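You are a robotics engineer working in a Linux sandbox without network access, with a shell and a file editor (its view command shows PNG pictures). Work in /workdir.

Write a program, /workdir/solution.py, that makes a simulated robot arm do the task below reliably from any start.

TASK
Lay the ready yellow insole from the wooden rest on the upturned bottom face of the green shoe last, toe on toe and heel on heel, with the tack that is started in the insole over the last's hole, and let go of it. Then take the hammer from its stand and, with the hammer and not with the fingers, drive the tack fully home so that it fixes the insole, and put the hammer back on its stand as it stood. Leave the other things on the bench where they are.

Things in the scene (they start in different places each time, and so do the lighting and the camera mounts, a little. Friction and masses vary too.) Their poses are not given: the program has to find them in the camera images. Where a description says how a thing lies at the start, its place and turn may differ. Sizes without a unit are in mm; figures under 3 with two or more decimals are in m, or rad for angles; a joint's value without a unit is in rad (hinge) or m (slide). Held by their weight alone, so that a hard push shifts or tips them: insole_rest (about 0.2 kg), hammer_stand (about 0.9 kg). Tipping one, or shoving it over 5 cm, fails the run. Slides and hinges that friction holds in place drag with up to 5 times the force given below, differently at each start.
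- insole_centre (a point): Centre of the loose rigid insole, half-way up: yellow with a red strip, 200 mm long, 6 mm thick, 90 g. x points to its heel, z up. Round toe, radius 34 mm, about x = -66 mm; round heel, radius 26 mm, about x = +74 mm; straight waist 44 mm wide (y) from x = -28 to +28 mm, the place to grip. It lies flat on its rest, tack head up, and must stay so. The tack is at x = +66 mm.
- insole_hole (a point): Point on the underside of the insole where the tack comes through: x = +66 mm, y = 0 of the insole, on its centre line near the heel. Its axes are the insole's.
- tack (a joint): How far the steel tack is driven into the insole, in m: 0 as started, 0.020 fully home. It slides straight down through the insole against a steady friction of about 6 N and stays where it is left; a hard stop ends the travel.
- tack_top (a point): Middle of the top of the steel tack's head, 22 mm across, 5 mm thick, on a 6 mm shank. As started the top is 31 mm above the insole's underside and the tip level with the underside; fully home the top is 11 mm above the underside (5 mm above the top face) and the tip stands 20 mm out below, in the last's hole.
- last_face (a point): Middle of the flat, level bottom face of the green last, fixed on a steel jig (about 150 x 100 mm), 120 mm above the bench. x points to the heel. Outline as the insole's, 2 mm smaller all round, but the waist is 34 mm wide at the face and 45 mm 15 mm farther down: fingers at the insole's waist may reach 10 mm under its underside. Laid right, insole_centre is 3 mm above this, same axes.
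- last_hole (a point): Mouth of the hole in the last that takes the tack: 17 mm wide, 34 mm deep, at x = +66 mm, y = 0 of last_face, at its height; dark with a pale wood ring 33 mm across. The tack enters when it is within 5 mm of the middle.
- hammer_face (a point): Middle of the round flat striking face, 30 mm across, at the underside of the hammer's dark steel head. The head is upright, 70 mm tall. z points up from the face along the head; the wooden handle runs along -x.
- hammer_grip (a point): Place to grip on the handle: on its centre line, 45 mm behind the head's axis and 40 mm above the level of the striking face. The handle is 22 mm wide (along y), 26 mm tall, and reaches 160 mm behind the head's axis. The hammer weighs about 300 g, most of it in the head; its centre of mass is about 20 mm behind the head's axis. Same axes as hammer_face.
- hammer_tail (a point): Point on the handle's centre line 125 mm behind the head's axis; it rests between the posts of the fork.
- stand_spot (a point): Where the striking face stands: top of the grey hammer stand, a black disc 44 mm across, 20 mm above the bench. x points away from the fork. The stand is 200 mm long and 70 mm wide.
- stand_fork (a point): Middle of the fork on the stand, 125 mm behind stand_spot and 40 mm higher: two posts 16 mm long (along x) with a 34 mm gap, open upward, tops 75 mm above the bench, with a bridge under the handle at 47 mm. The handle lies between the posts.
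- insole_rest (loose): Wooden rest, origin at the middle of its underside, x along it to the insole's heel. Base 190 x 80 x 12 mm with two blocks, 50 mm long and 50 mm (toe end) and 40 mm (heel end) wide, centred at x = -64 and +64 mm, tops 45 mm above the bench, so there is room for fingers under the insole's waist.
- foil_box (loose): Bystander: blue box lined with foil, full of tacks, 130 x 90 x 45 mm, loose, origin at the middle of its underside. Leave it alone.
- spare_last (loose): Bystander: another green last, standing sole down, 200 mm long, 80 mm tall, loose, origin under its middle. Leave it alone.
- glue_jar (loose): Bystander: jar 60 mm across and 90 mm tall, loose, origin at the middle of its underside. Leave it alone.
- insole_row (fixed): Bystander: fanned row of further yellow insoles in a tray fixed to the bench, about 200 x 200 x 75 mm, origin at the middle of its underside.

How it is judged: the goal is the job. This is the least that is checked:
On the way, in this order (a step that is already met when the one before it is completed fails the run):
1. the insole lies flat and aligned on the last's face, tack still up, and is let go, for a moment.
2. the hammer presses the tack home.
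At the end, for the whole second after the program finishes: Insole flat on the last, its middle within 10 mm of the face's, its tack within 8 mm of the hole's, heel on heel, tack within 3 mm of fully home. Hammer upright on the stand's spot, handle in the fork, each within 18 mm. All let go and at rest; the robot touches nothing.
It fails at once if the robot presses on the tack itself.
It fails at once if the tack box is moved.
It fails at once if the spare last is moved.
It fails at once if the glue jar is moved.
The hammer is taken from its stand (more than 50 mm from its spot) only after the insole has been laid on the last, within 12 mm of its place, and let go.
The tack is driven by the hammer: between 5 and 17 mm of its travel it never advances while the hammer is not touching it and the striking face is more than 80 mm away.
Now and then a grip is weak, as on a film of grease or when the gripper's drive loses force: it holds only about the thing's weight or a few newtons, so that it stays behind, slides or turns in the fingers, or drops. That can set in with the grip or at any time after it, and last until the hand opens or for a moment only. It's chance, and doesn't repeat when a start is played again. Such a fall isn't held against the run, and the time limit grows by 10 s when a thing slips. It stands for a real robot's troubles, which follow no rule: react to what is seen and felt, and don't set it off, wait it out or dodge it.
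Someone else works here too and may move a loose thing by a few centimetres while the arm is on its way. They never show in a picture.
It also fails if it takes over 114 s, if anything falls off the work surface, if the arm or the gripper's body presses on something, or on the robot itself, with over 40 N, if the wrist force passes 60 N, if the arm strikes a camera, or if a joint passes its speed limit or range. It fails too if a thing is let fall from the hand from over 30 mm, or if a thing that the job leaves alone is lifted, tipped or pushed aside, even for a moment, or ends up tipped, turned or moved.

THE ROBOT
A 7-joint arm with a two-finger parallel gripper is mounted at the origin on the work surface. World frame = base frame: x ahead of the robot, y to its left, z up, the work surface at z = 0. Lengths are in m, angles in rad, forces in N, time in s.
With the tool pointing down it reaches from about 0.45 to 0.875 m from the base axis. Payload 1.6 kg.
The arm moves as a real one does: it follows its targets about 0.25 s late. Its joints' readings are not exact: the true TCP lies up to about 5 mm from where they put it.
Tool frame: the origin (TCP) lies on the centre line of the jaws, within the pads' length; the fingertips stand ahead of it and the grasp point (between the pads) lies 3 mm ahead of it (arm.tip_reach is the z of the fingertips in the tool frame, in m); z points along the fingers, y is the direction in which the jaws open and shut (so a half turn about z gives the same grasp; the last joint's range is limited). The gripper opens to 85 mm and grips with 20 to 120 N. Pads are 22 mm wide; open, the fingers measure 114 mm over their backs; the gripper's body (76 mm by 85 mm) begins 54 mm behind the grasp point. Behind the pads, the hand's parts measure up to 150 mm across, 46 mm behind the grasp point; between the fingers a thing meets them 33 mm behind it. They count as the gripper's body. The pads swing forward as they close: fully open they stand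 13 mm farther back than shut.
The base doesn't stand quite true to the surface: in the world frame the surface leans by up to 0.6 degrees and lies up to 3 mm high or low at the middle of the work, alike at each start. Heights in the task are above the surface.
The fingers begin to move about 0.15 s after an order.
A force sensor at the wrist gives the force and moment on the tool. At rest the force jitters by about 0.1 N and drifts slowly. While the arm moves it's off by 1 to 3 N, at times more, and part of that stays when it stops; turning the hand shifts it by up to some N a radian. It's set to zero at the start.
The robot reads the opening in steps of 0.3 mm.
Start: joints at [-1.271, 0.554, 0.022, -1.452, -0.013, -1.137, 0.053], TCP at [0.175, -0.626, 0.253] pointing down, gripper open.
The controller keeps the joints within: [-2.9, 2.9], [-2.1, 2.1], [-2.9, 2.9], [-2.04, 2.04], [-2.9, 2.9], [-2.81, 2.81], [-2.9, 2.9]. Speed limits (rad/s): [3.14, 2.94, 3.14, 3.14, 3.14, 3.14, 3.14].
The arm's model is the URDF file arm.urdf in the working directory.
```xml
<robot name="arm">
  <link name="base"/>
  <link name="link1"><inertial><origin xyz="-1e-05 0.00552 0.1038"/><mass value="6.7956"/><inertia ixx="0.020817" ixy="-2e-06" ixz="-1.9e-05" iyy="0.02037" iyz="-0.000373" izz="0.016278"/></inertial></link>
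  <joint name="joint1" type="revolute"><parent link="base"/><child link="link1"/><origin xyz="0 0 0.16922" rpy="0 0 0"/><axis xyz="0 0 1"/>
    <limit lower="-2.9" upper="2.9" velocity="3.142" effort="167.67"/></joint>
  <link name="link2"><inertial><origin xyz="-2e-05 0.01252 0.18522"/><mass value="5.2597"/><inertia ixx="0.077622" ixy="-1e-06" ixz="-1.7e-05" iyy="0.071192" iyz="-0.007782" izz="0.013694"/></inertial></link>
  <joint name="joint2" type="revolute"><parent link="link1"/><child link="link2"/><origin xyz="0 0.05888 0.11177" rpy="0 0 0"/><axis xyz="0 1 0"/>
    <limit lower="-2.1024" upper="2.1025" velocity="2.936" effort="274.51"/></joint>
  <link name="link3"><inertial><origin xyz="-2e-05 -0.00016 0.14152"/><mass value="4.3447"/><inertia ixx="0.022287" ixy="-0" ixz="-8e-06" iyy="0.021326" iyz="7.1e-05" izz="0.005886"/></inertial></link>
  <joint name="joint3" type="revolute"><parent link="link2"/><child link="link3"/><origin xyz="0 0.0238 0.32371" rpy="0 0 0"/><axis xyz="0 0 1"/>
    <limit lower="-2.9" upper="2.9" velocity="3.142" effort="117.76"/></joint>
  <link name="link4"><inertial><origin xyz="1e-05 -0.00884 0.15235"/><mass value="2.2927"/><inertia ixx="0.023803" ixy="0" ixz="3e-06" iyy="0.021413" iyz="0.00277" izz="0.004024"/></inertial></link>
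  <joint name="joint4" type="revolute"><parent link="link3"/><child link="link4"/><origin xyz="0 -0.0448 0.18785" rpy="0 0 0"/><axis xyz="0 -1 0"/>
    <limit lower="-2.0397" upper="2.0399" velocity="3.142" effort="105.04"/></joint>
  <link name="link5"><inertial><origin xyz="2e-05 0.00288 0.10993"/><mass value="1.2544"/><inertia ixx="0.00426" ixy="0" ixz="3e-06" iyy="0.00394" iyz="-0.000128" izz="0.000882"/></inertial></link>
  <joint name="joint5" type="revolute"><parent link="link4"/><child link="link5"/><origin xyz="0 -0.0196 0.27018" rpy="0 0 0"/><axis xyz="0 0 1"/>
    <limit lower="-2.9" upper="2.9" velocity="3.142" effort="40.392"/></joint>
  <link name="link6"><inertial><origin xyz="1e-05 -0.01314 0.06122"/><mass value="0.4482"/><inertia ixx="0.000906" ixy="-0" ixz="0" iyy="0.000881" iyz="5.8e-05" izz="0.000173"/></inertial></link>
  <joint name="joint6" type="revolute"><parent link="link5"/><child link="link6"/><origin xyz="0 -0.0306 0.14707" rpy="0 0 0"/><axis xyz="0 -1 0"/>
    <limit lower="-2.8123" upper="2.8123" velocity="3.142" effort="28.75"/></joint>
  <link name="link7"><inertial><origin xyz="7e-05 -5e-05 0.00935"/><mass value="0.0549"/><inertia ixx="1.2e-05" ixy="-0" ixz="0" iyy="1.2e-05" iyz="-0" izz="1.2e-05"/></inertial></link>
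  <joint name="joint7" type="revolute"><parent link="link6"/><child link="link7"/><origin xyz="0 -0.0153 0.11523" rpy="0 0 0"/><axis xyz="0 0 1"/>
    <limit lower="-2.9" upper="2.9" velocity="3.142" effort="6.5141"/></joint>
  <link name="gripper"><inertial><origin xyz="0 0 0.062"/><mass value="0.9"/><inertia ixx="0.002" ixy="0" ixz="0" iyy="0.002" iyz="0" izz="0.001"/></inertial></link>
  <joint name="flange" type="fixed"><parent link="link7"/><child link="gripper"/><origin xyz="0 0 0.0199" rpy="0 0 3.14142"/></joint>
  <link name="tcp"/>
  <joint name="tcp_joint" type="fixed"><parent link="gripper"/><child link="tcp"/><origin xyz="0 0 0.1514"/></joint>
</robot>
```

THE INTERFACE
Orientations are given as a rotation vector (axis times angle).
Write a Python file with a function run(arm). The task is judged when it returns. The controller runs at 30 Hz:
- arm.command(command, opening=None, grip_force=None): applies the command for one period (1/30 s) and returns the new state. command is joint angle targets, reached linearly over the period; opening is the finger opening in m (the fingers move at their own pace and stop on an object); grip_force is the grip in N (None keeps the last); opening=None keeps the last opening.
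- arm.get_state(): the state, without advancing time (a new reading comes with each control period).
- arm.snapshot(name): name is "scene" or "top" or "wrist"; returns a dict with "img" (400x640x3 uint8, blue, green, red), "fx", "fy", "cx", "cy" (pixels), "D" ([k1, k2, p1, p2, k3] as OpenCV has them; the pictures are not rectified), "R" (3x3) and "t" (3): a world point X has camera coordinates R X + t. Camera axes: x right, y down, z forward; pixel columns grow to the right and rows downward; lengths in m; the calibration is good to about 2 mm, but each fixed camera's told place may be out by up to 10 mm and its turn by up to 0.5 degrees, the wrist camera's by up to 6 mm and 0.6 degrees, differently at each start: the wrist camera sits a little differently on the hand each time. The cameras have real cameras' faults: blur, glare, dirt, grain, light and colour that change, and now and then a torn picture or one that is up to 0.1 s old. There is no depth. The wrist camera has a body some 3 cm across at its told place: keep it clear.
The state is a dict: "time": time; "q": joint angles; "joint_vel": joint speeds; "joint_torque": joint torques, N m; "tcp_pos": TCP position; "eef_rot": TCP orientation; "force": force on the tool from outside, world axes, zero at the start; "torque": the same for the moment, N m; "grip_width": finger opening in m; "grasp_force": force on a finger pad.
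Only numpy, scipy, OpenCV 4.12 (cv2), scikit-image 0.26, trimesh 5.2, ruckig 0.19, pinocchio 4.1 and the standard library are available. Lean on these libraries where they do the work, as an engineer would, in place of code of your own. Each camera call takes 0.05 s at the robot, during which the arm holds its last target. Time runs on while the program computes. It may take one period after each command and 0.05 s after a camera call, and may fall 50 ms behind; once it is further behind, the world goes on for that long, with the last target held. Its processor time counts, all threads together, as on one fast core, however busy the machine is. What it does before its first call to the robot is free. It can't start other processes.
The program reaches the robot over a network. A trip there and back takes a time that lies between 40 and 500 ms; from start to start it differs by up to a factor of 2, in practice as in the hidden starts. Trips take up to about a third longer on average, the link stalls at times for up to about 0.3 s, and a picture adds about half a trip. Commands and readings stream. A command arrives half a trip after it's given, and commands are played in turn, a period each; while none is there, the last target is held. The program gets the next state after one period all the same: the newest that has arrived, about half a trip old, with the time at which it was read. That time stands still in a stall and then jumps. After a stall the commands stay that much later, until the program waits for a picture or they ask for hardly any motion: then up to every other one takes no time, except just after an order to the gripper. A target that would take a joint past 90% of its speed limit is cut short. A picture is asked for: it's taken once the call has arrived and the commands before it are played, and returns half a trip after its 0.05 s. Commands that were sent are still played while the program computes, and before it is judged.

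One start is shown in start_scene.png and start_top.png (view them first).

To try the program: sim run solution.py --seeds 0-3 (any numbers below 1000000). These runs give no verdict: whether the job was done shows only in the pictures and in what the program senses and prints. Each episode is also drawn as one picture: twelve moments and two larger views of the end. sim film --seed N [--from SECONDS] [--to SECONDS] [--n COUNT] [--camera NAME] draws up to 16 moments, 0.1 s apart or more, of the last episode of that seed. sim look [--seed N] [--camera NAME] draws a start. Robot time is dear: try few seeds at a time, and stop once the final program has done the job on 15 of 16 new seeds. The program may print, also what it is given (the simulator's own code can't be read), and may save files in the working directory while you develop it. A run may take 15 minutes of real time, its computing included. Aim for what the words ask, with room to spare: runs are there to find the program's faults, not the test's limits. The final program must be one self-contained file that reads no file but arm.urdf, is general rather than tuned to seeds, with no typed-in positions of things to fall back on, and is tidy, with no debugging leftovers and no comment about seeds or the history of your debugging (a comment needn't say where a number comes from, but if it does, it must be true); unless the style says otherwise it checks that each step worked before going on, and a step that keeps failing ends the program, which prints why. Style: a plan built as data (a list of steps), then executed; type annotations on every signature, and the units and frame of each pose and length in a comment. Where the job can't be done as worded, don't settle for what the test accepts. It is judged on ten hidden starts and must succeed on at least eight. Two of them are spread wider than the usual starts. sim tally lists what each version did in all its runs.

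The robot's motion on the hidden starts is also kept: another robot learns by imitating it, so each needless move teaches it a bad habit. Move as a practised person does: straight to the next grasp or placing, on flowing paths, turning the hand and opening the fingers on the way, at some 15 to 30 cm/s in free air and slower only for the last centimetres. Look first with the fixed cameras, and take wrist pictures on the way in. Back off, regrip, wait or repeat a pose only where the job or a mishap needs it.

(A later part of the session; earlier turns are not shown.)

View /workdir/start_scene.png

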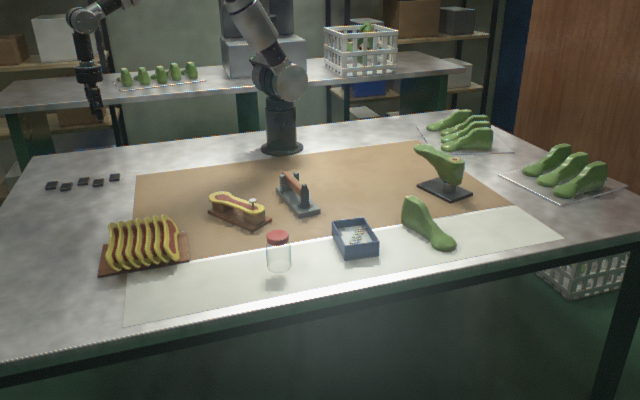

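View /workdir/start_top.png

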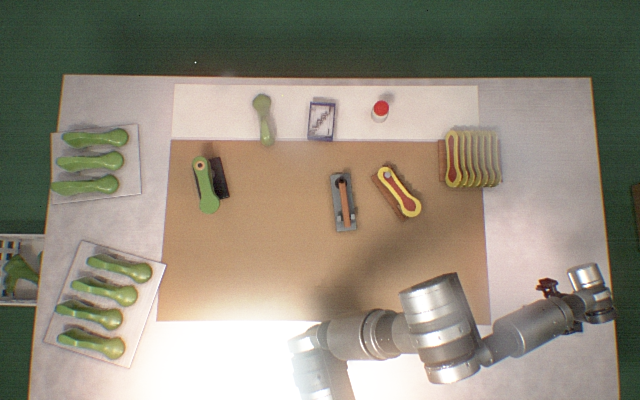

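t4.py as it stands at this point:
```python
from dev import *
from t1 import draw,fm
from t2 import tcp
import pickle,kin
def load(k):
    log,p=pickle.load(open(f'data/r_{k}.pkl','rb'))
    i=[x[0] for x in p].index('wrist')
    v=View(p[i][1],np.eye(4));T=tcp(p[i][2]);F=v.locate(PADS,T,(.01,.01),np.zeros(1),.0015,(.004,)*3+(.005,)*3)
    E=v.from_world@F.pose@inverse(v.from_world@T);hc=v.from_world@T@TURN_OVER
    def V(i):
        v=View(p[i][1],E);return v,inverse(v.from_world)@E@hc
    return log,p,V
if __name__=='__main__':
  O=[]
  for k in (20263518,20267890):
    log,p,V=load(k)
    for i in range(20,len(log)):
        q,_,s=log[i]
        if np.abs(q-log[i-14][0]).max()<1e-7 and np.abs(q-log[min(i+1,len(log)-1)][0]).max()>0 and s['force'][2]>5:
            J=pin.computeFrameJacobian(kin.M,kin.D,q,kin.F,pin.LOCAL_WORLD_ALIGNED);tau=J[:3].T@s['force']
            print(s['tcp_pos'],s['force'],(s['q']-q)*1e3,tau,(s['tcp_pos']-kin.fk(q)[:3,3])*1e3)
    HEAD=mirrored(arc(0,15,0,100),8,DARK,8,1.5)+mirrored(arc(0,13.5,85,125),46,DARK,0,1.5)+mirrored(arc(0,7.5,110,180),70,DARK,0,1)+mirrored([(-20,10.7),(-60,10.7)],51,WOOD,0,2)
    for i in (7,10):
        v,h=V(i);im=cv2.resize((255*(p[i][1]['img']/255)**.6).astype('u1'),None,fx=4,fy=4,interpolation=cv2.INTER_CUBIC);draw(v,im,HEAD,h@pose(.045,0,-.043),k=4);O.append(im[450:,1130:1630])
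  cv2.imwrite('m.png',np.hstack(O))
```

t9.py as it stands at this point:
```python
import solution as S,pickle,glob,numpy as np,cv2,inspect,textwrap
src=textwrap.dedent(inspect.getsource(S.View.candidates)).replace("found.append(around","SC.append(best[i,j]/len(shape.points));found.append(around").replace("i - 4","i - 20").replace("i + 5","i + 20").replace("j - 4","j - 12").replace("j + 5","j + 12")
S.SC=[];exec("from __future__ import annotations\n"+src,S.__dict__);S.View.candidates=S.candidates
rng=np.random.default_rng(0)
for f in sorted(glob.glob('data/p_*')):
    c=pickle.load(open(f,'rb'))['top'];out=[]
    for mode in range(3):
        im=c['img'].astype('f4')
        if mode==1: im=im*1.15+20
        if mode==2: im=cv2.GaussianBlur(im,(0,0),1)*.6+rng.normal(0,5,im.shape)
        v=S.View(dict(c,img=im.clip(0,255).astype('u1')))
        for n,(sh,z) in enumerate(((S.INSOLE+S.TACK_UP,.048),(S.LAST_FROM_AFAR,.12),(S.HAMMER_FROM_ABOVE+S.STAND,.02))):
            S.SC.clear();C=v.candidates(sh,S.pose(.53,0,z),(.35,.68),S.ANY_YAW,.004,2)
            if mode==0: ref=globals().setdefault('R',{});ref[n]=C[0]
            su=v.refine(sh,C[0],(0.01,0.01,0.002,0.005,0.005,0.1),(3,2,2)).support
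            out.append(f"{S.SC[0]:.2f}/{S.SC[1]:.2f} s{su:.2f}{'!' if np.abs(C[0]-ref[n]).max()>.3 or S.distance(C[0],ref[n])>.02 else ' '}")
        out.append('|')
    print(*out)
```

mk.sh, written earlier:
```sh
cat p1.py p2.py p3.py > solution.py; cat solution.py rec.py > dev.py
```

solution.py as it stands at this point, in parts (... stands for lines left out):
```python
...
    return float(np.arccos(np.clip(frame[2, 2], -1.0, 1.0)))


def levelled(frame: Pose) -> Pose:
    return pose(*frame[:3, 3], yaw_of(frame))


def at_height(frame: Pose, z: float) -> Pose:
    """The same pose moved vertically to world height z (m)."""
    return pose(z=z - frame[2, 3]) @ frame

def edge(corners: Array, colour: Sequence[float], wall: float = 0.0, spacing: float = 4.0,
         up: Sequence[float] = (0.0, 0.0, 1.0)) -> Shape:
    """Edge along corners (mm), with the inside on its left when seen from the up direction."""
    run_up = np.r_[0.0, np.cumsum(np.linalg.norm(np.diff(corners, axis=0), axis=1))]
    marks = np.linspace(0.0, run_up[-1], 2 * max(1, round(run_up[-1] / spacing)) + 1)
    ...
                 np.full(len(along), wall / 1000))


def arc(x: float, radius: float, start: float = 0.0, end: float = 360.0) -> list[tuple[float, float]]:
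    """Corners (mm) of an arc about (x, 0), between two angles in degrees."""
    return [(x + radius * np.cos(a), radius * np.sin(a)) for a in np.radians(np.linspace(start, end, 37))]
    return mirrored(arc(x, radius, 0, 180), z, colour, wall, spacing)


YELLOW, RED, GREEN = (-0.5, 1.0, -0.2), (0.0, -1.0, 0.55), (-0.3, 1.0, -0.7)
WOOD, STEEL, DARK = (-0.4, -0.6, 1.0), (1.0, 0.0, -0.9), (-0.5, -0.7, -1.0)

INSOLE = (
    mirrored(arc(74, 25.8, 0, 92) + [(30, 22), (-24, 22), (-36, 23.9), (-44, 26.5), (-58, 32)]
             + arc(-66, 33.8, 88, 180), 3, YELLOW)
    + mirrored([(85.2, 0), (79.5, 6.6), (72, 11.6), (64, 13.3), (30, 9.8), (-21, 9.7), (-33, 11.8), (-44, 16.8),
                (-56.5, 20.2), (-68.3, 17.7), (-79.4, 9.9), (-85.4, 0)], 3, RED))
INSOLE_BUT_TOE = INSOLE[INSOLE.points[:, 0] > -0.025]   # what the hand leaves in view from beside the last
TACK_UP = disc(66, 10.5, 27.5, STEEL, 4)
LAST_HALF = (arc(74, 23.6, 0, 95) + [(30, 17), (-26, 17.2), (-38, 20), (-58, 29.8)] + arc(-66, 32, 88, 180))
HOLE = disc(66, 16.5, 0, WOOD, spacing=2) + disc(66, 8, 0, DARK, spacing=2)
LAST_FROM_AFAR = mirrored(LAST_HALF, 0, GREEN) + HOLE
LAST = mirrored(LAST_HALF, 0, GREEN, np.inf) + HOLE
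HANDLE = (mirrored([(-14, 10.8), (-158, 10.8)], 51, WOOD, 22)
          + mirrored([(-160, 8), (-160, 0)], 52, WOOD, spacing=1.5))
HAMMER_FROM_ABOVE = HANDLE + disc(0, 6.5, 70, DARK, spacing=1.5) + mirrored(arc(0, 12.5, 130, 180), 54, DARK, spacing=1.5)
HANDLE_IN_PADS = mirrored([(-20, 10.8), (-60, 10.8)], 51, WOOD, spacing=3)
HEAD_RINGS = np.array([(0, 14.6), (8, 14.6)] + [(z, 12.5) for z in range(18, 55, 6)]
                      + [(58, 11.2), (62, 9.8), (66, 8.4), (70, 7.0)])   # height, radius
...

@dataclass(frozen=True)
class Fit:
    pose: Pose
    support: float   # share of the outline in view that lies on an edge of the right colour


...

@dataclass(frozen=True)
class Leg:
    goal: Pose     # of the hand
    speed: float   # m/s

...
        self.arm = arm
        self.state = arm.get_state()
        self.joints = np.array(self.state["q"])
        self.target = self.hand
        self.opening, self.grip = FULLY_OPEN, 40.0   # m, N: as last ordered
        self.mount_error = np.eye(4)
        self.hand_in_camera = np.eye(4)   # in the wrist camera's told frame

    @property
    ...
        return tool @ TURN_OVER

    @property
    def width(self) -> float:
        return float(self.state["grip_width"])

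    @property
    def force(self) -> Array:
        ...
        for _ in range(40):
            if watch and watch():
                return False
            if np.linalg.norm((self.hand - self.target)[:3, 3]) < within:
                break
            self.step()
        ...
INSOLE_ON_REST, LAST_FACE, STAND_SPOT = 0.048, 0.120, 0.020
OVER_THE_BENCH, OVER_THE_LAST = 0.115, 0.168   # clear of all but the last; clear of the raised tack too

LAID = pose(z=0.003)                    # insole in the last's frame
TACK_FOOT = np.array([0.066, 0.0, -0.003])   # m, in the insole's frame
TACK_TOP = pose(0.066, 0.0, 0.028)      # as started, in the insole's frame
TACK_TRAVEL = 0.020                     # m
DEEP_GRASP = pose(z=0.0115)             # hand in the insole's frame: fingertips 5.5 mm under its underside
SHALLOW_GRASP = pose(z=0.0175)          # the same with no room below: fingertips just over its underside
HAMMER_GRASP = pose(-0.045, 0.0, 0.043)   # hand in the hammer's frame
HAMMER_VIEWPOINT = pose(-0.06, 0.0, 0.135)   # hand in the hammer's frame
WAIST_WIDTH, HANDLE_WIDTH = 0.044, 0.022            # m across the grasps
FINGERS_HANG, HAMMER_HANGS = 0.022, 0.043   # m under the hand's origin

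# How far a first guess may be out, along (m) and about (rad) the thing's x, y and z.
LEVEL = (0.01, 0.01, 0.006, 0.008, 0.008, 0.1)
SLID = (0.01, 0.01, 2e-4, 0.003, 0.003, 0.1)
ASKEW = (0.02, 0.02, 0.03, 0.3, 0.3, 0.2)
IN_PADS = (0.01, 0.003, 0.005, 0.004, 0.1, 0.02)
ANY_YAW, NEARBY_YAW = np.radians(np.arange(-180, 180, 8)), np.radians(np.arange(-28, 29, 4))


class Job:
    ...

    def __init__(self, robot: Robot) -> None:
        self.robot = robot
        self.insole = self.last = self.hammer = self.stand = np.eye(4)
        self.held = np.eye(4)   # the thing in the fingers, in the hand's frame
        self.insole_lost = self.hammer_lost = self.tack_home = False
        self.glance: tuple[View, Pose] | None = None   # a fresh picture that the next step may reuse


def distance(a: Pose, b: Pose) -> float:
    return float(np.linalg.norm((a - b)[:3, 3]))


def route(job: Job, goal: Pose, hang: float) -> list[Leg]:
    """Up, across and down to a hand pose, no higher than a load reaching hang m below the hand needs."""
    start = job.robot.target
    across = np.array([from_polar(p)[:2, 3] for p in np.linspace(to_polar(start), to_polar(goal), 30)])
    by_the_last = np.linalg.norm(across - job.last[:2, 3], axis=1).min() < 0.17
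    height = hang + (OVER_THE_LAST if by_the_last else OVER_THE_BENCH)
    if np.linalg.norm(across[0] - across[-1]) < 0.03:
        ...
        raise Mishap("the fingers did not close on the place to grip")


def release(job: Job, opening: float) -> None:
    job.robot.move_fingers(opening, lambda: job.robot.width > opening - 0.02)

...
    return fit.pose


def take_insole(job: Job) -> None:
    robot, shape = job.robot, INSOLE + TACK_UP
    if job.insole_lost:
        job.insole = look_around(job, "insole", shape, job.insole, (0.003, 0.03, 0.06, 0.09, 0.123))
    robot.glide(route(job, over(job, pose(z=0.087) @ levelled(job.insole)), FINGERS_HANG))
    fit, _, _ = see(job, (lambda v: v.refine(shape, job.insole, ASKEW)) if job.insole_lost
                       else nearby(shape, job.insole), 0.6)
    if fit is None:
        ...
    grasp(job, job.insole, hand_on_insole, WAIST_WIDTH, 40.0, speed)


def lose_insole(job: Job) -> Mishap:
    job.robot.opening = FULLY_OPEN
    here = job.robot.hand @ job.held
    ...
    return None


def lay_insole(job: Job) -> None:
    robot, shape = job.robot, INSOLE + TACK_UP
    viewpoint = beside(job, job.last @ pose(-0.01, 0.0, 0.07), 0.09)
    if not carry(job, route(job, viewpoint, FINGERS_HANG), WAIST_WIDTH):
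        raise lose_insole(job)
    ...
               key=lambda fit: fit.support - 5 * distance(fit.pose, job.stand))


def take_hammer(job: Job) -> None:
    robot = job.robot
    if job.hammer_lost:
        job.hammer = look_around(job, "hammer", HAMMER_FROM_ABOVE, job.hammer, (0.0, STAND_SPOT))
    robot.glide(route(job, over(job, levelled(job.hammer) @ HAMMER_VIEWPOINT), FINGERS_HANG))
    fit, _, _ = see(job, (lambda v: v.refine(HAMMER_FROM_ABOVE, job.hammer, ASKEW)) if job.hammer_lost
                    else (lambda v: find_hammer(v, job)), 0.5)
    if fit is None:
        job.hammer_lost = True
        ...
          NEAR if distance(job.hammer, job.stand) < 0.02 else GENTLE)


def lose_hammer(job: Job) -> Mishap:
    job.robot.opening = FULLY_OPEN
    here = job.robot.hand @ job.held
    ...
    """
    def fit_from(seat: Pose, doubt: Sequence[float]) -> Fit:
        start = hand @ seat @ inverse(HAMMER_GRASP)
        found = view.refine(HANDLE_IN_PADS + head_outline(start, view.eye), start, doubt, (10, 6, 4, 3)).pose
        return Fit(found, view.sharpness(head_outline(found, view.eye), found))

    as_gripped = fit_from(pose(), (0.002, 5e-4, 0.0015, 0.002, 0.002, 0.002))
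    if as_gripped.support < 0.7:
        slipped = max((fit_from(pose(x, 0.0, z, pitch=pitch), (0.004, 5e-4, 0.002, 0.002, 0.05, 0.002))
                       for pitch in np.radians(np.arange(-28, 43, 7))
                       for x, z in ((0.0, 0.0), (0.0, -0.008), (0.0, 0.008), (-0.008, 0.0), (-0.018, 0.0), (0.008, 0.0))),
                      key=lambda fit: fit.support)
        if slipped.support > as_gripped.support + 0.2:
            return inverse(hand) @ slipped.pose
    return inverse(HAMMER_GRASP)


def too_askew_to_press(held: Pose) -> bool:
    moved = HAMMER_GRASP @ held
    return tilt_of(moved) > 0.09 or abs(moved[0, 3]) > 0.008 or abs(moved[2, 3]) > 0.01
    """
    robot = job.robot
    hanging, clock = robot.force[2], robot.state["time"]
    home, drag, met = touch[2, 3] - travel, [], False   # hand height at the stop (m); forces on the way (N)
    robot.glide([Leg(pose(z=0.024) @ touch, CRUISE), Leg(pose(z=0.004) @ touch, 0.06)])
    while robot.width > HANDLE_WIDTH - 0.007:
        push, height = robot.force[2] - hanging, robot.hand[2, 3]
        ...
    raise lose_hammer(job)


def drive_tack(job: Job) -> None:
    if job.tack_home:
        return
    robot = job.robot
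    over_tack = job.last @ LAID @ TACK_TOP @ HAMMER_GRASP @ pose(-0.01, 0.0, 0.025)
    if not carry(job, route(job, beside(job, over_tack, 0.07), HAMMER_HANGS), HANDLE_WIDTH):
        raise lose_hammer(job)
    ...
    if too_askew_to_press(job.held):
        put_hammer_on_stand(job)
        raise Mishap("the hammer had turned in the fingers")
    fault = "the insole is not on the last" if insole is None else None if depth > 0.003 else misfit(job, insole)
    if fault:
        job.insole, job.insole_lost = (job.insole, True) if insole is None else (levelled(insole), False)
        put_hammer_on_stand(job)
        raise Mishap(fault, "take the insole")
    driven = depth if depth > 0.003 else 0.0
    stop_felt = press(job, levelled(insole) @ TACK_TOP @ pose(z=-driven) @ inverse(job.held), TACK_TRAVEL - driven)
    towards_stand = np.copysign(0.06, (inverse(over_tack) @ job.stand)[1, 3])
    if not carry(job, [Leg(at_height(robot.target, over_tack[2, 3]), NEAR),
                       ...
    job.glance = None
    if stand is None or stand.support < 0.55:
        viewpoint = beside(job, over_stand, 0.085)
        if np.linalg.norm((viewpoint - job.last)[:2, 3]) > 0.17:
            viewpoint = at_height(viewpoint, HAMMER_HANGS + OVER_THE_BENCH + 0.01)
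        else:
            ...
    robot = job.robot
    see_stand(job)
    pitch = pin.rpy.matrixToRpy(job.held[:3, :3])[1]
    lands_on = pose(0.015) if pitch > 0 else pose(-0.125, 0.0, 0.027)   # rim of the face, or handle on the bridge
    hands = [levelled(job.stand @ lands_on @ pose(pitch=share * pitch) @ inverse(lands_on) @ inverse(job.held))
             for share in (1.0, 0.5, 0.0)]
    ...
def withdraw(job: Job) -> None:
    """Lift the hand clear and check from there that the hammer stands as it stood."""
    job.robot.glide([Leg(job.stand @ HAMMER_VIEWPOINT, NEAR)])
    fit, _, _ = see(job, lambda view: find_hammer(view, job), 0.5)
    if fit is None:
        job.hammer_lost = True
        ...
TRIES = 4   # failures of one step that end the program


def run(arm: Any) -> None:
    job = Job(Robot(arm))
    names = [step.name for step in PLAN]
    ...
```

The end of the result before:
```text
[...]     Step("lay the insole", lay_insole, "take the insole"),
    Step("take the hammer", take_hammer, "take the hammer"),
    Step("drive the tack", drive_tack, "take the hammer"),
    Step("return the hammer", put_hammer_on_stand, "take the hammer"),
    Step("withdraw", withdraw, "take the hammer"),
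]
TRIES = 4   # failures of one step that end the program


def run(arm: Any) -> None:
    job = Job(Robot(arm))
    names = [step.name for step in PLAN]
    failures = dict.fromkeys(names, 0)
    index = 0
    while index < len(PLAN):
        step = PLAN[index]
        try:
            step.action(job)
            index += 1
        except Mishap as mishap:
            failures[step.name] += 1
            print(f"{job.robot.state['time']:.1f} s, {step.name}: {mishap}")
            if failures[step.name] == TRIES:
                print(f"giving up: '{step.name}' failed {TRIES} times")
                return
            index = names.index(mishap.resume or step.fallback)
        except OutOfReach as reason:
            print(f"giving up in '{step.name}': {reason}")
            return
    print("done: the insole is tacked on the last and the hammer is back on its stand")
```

```bash
cd /workdir; cat > t16.py <<'E'
from t4 import *
import glob,types,dataclasses
R=[]
for f in sorted(glob.glob('data/r_2[01]*'))[6:]:
    k=f[7:-4];log,p,V=load(k)
    for i,x in enumerate(p):
        if x[0]=='wrist' and i>3 and x[2]['grip_width']>.05:
            v,h=V(i)
            if not .148<h[2,3]<.165:continue
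            j=types.SimpleNamespace(stand=levelled(h)@inverse(HAMMER_VIEWPOINT));F=find_hammer(v,j)
            if v.support(STAND,j.stand)>.5:R.append((F.support,v,F.pose,x[1]['img'],v.support(STAND,j.stand)))
R.sort(key=lambda r:r[0]);print([(round(r[0],2),round(r[4],2)) for r in R]);O=[]
for s,v,T,im,_ in R[:6]:
    im=cv2.resize(im,None,fx=3,fy=3);draw(v,im,HAMMER_FROM_ABOVE,T,k=3);u=int(v.project(T[:3,3])[0]*3);O.append(im[100:,u-150:u+150])
cv2.imwrite('m.png',np.hstack(O))
for c in ((-.4,-.6,1),(-.6,-.4,1),(-1,0,.9),(-.8,-.2,1),(-.5,-.5,.8)):
  for wall in (0,.022):
    sh=HAMMER_FROM_ABOVE;col=sh.colour.copy();col[:len(HANDLE.points)]=np.array(c)/np.linalg.norm(c);sh=dataclasses.replace(sh,colour=col,wall=np.minimum(sh.wall,wall))
    S=[r[1].refine(sh,r[2],SLID).support for r in R];print(c,wall,np.round(sorted(S)[:5],2),np.mean(S).round(2))
E
python t16.py
```

View /workdir/m.png

```text
[(0.56, 0.81), (0.63, 0.78), (0.65, 0.77), (0.65, 0.79), (0.68, 0.82), (0.68, 0.61), (0.69, 0.74), (0.69, 0.84), (0.71, 0.86), (0.72, 0.76), (0.73, 0.72), (0.74, 0.81), (0.77, 0.81), (0.77, 0.88), (0.77, 0.79), (0.77, 0.75), (0.78, 0.76), (0.8, 0.71), (0.8, 0.79), (0.84, 0.76), (0.84, 0.84), (0.85, 0.86), (0.85, 0.74), (0.87, 0.74), (0.87, 0.87), (0.9, 0.81)]
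(-0.4, -0.6, 1) 0 [0.56 0.57 0.58 0.61 0.62] 0.72
(-0.4, -0.6, 1) 0.022 [0.57 0.65 0.65 0.65 0.68] 0.76
(-0.6, -0.4, 1) 0 [0.57 0.6  0.6  0.6  0.6 ] 0.72
(-0.6, -0.4, 1) 0.022 [0.59 0.61 0.64 0.65 0.69] 0.75
(-1, 0, 0.9) 0 [0.59 0.6  0.6  0.65 0.67] 0.76
(-1, 0, 0.9) 0.022 [0.54 0.57 0.63 0.66 0.69] 0.77
(-0.8, -0.2, 1) 0 [0.55 0.55 0.59 0.6  0.61] 0.71
(-0.8, -0.2, 1) 0.022 [0.54 0.64 0.64 0.65 0.69] 0.75
(-0.5, -0.5, 0.8) 0 [0.56 0.56 0.69 0.69 0.69] 0.79
(-0.5, -0.5, 0.8) 0.022 [0.58 0.63 0.64 0.65 0.65] 0.79
```

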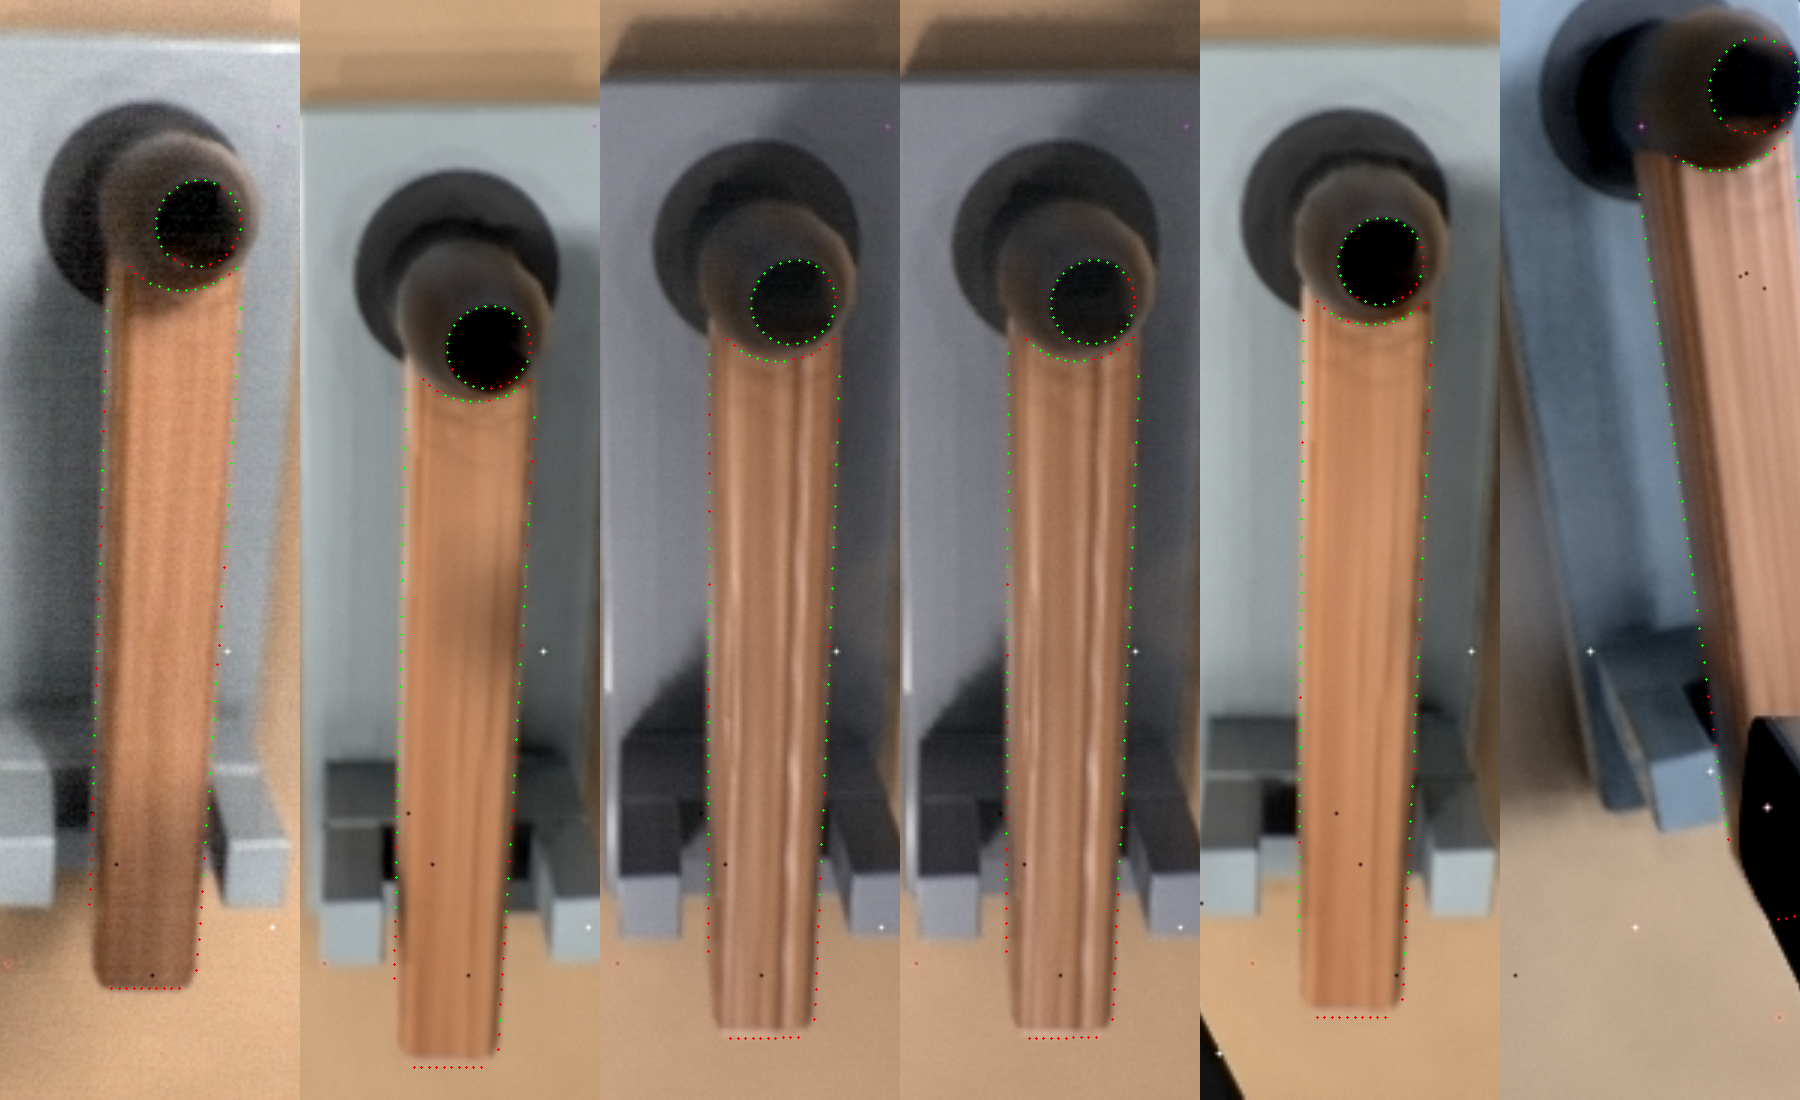

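```bash
cd /workdir; python - <<'E'
def rep(a,b):
    global s
    assert a in s,a
    s=s.replace(a,b)
s=open('p1.py').read()
a=s.index('HANDLE = (');b=s.index('HANDLE_IN_PADS')
s=s[:a]+'''HAMMER_FROM_ABOVE = (
    mirrored([(-14, 10.8), (-138, 10.8)], 51, WOOD, 22) + mirrored([(-142, 10.5), (-157, 10.5)], 51, WOOD_ON_MAT)
    + mirrored([(-159, 8), (-159, 0)], 52, WOOD_ON_MAT, spacing=1.5)
    + disc(0, 6.5, 70, DARK, spacing=1.5) + mirrored(arc(0, 12.5, 130, 180), 54, DARK, spacing=1.5))
'''+s[b:]
rep("YELLOW, RED, GREEN =","# Edge colours, as Shape.colour has them.\nYELLOW, RED, GREEN =")
rep("(-0.5, -0.7, -1.0)\n\n","(-0.5, -0.7, -1.0)\nWOOD_ON_MAT = (-0.3, -1.0, 0.4)\n\n# Outlines in mm, each in its thing's own frame, from the task's sizes and from wrist pictures.\n")
rep("LAST_HALF = (arc(74, 23.6, 0, 95) + [(30, 17), (-26, 17.2), (-38, 20), (-58, 29.8)] + arc(-66, 32, 88, 180))","LAST_HALF = arc(74, 23.6, 0, 95) + [(30, 17), (-26, 17.2), (-38, 20), (-58, 29.8)] + arc(-66, 32, 88, 180)")
rep("start: float = 0.0, end: float = 360.0","start: float, end: float")
rep("    support: float   # share of the outline in view that lies on an edge of the right colour","    support: float   # from 0 to 1: how well the picture bears the pose out")
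rep("    pose: Pose\n","    pose: Pose       # of the thing, world\n")
rep("def levelled(frame: Pose) -> Pose:\n",'def levelled(frame: Pose) -> Pose:\n    """The same place and yaw without the tilt."""\n')
rep("def at_height(",'''def distance(a: Pose, b: Pose) -> float:
    """Between the origins of two poses (m)."""
    return float(np.linalg.norm((a - b)[:3, 3]))


def at_height(''')
rep('"""Edge along corners (mm), with the inside on its left when seen from the up direction."""','"""Edge along corners, its inside on the left when seen from the up direction; lengths in mm."""')
open('p1.py','w').write(s)
s=open('p2.py').read()
rep("np.linalg.norm((self.hand - self.target)[:3, 3]) < within","distance(self.hand, self.target) < within")
rep("    goal: Pose     # of the hand","    goal: Pose     # of the hand, world")
rep("self.target = self.hand\n","self.target = self.hand   # the last hand pose commanded, world\n")
rep("self.mount_error = np.eye(4)\n","self.mount_error = np.eye(4)      # the wrist camera's told frame in its true one\n")
rep("    def width(self) -> float:\n",'    def width(self) -> float:\n        """Opening of the fingers (m)."""\n')
open('p2.py','w').write(s)
s=open('p3.py').read()
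rep('''def distance(a: Pose, b: Pose) -> float:
    return float(np.linalg.norm((a - b)[:3, 3]))


''','')
a=s.index('LAID = pose');b=s.index('# How far a first')
s=s[:a]+'''LAID = pose(z=0.003)                         # insole in the last's frame
TACK_FOOT = np.array([0.066, 0.0, -0.003])   # m, in the insole's frame
TACK_TOP = pose(0.066, 0.0, 0.028)           # as started, in the insole's frame
TACK_TRAVEL = 0.020                          # m
DEEP_GRASP = pose(z=0.0115)                  # hand in the insole's frame: fingertips 5.5 mm under its underside
SHALLOW_GRASP = pose(z=0.0175)               # the same with no room below: fingertips just over its underside
INSOLE_VIEWPOINT = pose(z=0.087)             # hand in the insole's frame
LAST_VIEWPOINT = pose(-0.01, 0.0, 0.07)      # hand in the last's frame, before it steps aside
HAMMER_GRASP = pose(-0.045, 0.0, 0.043)      # hand in the hammer's frame
HAMMER_VIEWPOINT = pose(-0.06, 0.0, 0.135)   # hand in the hammer's frame
TACK_VIEWPOINT = pose(0.011, 0.0, 0.099)     # hand in the last's frame, before it steps aside
FACE_RIM = pose(0.015)                       # in the hammer's frame: lands first if the head hangs low
HANDLE_ON_BRIDGE = pose(-0.125, 0.0, 0.027)  # in the hammer's frame: lands first if the tail hangs low
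WAIST_WIDTH, HANDLE_WIDTH = 0.044, 0.022     # m across the grasps
FINGERS_HANG, HAMMER_HANGS = 0.022, 0.043    # m under the hand's origin
BY_THE_LAST = 0.17                           # m from the last's middle within which a load must clear it

'''+s[b:]
rep(".min() < 0.17",".min() < BY_THE_LAST");rep("[:2, 3]) > 0.17","[:2, 3]) > BY_THE_LAST")
rep("pose(z=0.087) @ levelled(job.insole)","levelled(job.insole) @ INSOLE_VIEWPOINT")
rep("job.last @ pose(-0.01, 0.0, 0.07)","job.last @ LAST_VIEWPOINT")
rep("job.last @ LAID @ TACK_TOP @ HAMMER_GRASP @ pose(-0.01, 0.0, 0.025)","job.last @ TACK_VIEWPOINT")
rep("pose(0.015) if pitch > 0 else pose(-0.125, 0.0, 0.027)   # rim of the face, or handle on the bridge","FACE_RIM if pitch > 0 else HANDLE_ON_BRIDGE")
rep("job.insole_lost\n                       else","job.insole_lost\n                    else")
rep("(lambda v: find_hammer(v, job)), 0.5)","(lambda v: find_hammer(v, job)), 0.5 if job.hammer_lost else 0.4)")
rep("find_hammer(view, job), 0.5)","find_hammer(view, job), 0.4)")
rep('''        slipped = max((fit_from(''','''        slides = ((0.0, 0.0), (0.0, -0.008), (0.0, 0.008), (-0.008, 0.0), (-0.018, 0.0), (0.008, 0.0))   # m, hand x, z
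        slipped = max((fit_from(''')
rep('''7))
                       for x, z in ((0.0, 0.0), (0.0, -0.008), (0.0, 0.008), (-0.008, 0.0), (-0.018, 0.0), (0.008, 0.0))),''','''7)) for x, z in slides),''')
rep('''    fault = "the insole is not on the last" if insole is None else None if depth > 0.003 else misfit(job, insole)
    if fault:
        job.insole, job.insole_lost = (job.insole, True) if insole is None else (levelled(insole), False)
        put_hammer_on_stand(job)
        raise Mishap(fault, "take the insole")
    driven = depth if depth > 0.003 else 0.0
''','''    if insole is None:
        job.insole_lost = True
        put_hammer_on_stand(job)
        raise Mishap("the insole is not on the last", "take the insole")
    driven = depth if depth > 0.003 else 0.0   # m; less than that is within what the picture can tell
    if not driven and (fault := misfit(job, insole)):
        job.insole = levelled(insole)
        put_hammer_on_stand(job)
        raise Mishap(fault, "take the insole")
''')
rep("    home, drag, met = touch[2, 3] - travel, [], False   # hand height at the stop (m); forces on the way (N)\n","    home = touch[2, 3] - travel   # m, world height of the hand at the stop\n    drag: list[float] = []        # N, felt while the tack slides\n    met = False\n")
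for f,d in {"def release(job: Job, opening: float) -> None:":"Open the fingers to opening m and wait until they are off the thing.",
"def take_insole(job: Job) -> None:":"Look at the insole on the way in and grip its waist, wherever it lies.",
"def lose_insole(job: Job) -> Mishap:":"Note that the insole has left the fingers, and where to look for it.",
"def lay_insole(job: Job) -> None:":"Measure the last and the held insole in one picture, lay the insole down, let go and check it.",
"def take_hammer(job: Job) -> None:":"Look at the hammer on the way in and grip its handle.",
"def lose_hammer(job: Job) -> Mishap:":"Note that the hammer has left the fingers, and where to look for it.",
"def too_askew_to_press(held: Pose) -> bool:":"Whether the hammer (held: in the hand's frame) needs a new grip.",
"def drive_tack(job: Job) -> None:":"Check insole and hammer on the way in, press the tack home, and check it on the way out.",
"def run(arm: Any) -> None:":"Carry out PLAN, going back to a step's fallback after a mishap."}.items(): rep(f+"\n",f+'\n    """'+d+'"""\n')
rep("self.stand = np.eye(4)\n","self.stand = np.eye(4)   # world\n")
open('p3.py','w').write(s)
E
sh mk.sh; awk 'length>120{print FILENAME":"FNR}' solution.py; python t16.py | head -1; python t9.py | cut -c1-58; sim run solution.py --seeds 100-103
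```

```text
[(0.68, 0.69), (0.73, 0.81), (0.74, 0.79), (0.77, 0.83), (0.78, 0.79), (0.79, 0.76), (0.79, 0.63), (0.8, 0.81), (0.8, 0.85), (0.8, 0.78), (0.82, 0.86), (0.82, 0.71), (0.82, 0.81), (0.84, 0.81), (0.84, 0.89), (0.84, 0.8), (0.86, 0.84), (0.86, 0.78), (0.86, 0.76), (0.87, 0.78), (0.88, 0.85), (0.89, 0.79), (0.89, 0.82), (0.89, 0.77), (0.9, 0.76), (0.9, 0.88)]
0.86/0.55 s0.97  0.82/0.60 s0.95  0.73/0.52 s0.82  | 0.86/
0.86/0.52 s0.98  0.78/0.50 s0.96  0.66/0.47 s0.87  | 0.87/
0.78/0.51 s0.96  0.70/0.42 s0.93  0.62/0.41 s0.88  | 0.80/
0.77/0.54 s0.96  0.74/0.47 s0.90  0.67/0.45 s0.84  | 0.78/
0.85/0.57 s0.98  0.77/0.51 s0.83  0.69/0.44 s0.84  | 0.86/
0.83/0.51 s0.96  0.79/0.52 s0.96  0.75/0.51 s0.86  | 0.84/
0.81/0.47 s0.98  0.68/0.42 s0.94  0.63/0.43 s0.81  | 0.81/
0.89/0.54 s0.98  0.83/0.53 s0.93  0.67/0.52 s0.77  | 0.90/
0.83/0.47 s0.97  0.65/0.45 s0.83  0.64/0.49 s0.84  | 0.82/
0.77/0.46 s0.97  0.77/0.44 s0.95  0.65/0.44 s0.85  | 0.78/
0.86/0.53 s0.99  0.71/0.46 s0.90  0.68/0.43 s0.86  | 0.87/
0.75/0.54 s0.95  0.79/0.53 s0.96  0.71/0.44 s0.85  | 0.45/
seed 100: ran (38.48 s, 0.29 s of it while the program computed)
  peaks (forces smoothed over 0.04 s; joint_speed as a share of its limit): {'wrist_N': 38.27, 'joint_speed': 0.23}
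  printed:
    tack seen 20.0 mm in, stop felt
    done: the insole is tacked on the last and the hammer is back on its stand
seed 101: ran (35.82 s, 0.33 s of it while the program computed)
  peaks (forces smoothed over 0.04 s; joint_speed as a share of its limit): {'wrist_N': 25.16, 'joint_speed': 0.31}
  printed:
    tack seen 19.5 mm in, stop felt
    done: the insole is tacked on the last and the hammer is back on its stand
seed 102: ran (34.92 s, 0.4 s of it while the program computed)
  peaks (forces smoothed over 0.04 s; joint_speed as a share of its limit): {'wrist_N': 30.05, 'joint_speed': 0.36}
  printed:
    tack seen 19.5 mm in, stop felt
    done: the insole is tacked on the last and the hammer is back on its stand
seed 103: ran (37.03 s, 0.27 s of it while the program computed)
  peaks (forces smoothed over 0.04 s; joint_speed as a share of its limit): {'wrist_N': 24.07, 'joint_speed': 0.26}
  printed:
    tack seen 19.9 mm in, stop felt
    done: the insole is tacked on the last and the hammer is back on its stand
seed 100 drawn, picture: /workdir/pics/film_35_100.png
seed 101 drawn, picture: /workdir/pics/film_35_101.png
seed 102 drawn, picture: /workdir/pics/film_35_102.png
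seed 103 drawn, picture: /workdir/pics/film_35_103.png
4 run
Traceback (most recent call last):
  File "/workdir/t16.py", line 18, in <module>
    sh=HAMMER_FROM_ABOVE;col=sh.colour.copy();col[:len(HANDLE.points)]=np.array(c)/np.linalg.norm(c);sh=dataclasses.replace(sh,colour=col,wall=np.minimum(sh.wall,wall))
                                                       ^^^^^^
NameError: name 'HANDLE' is not defined
```

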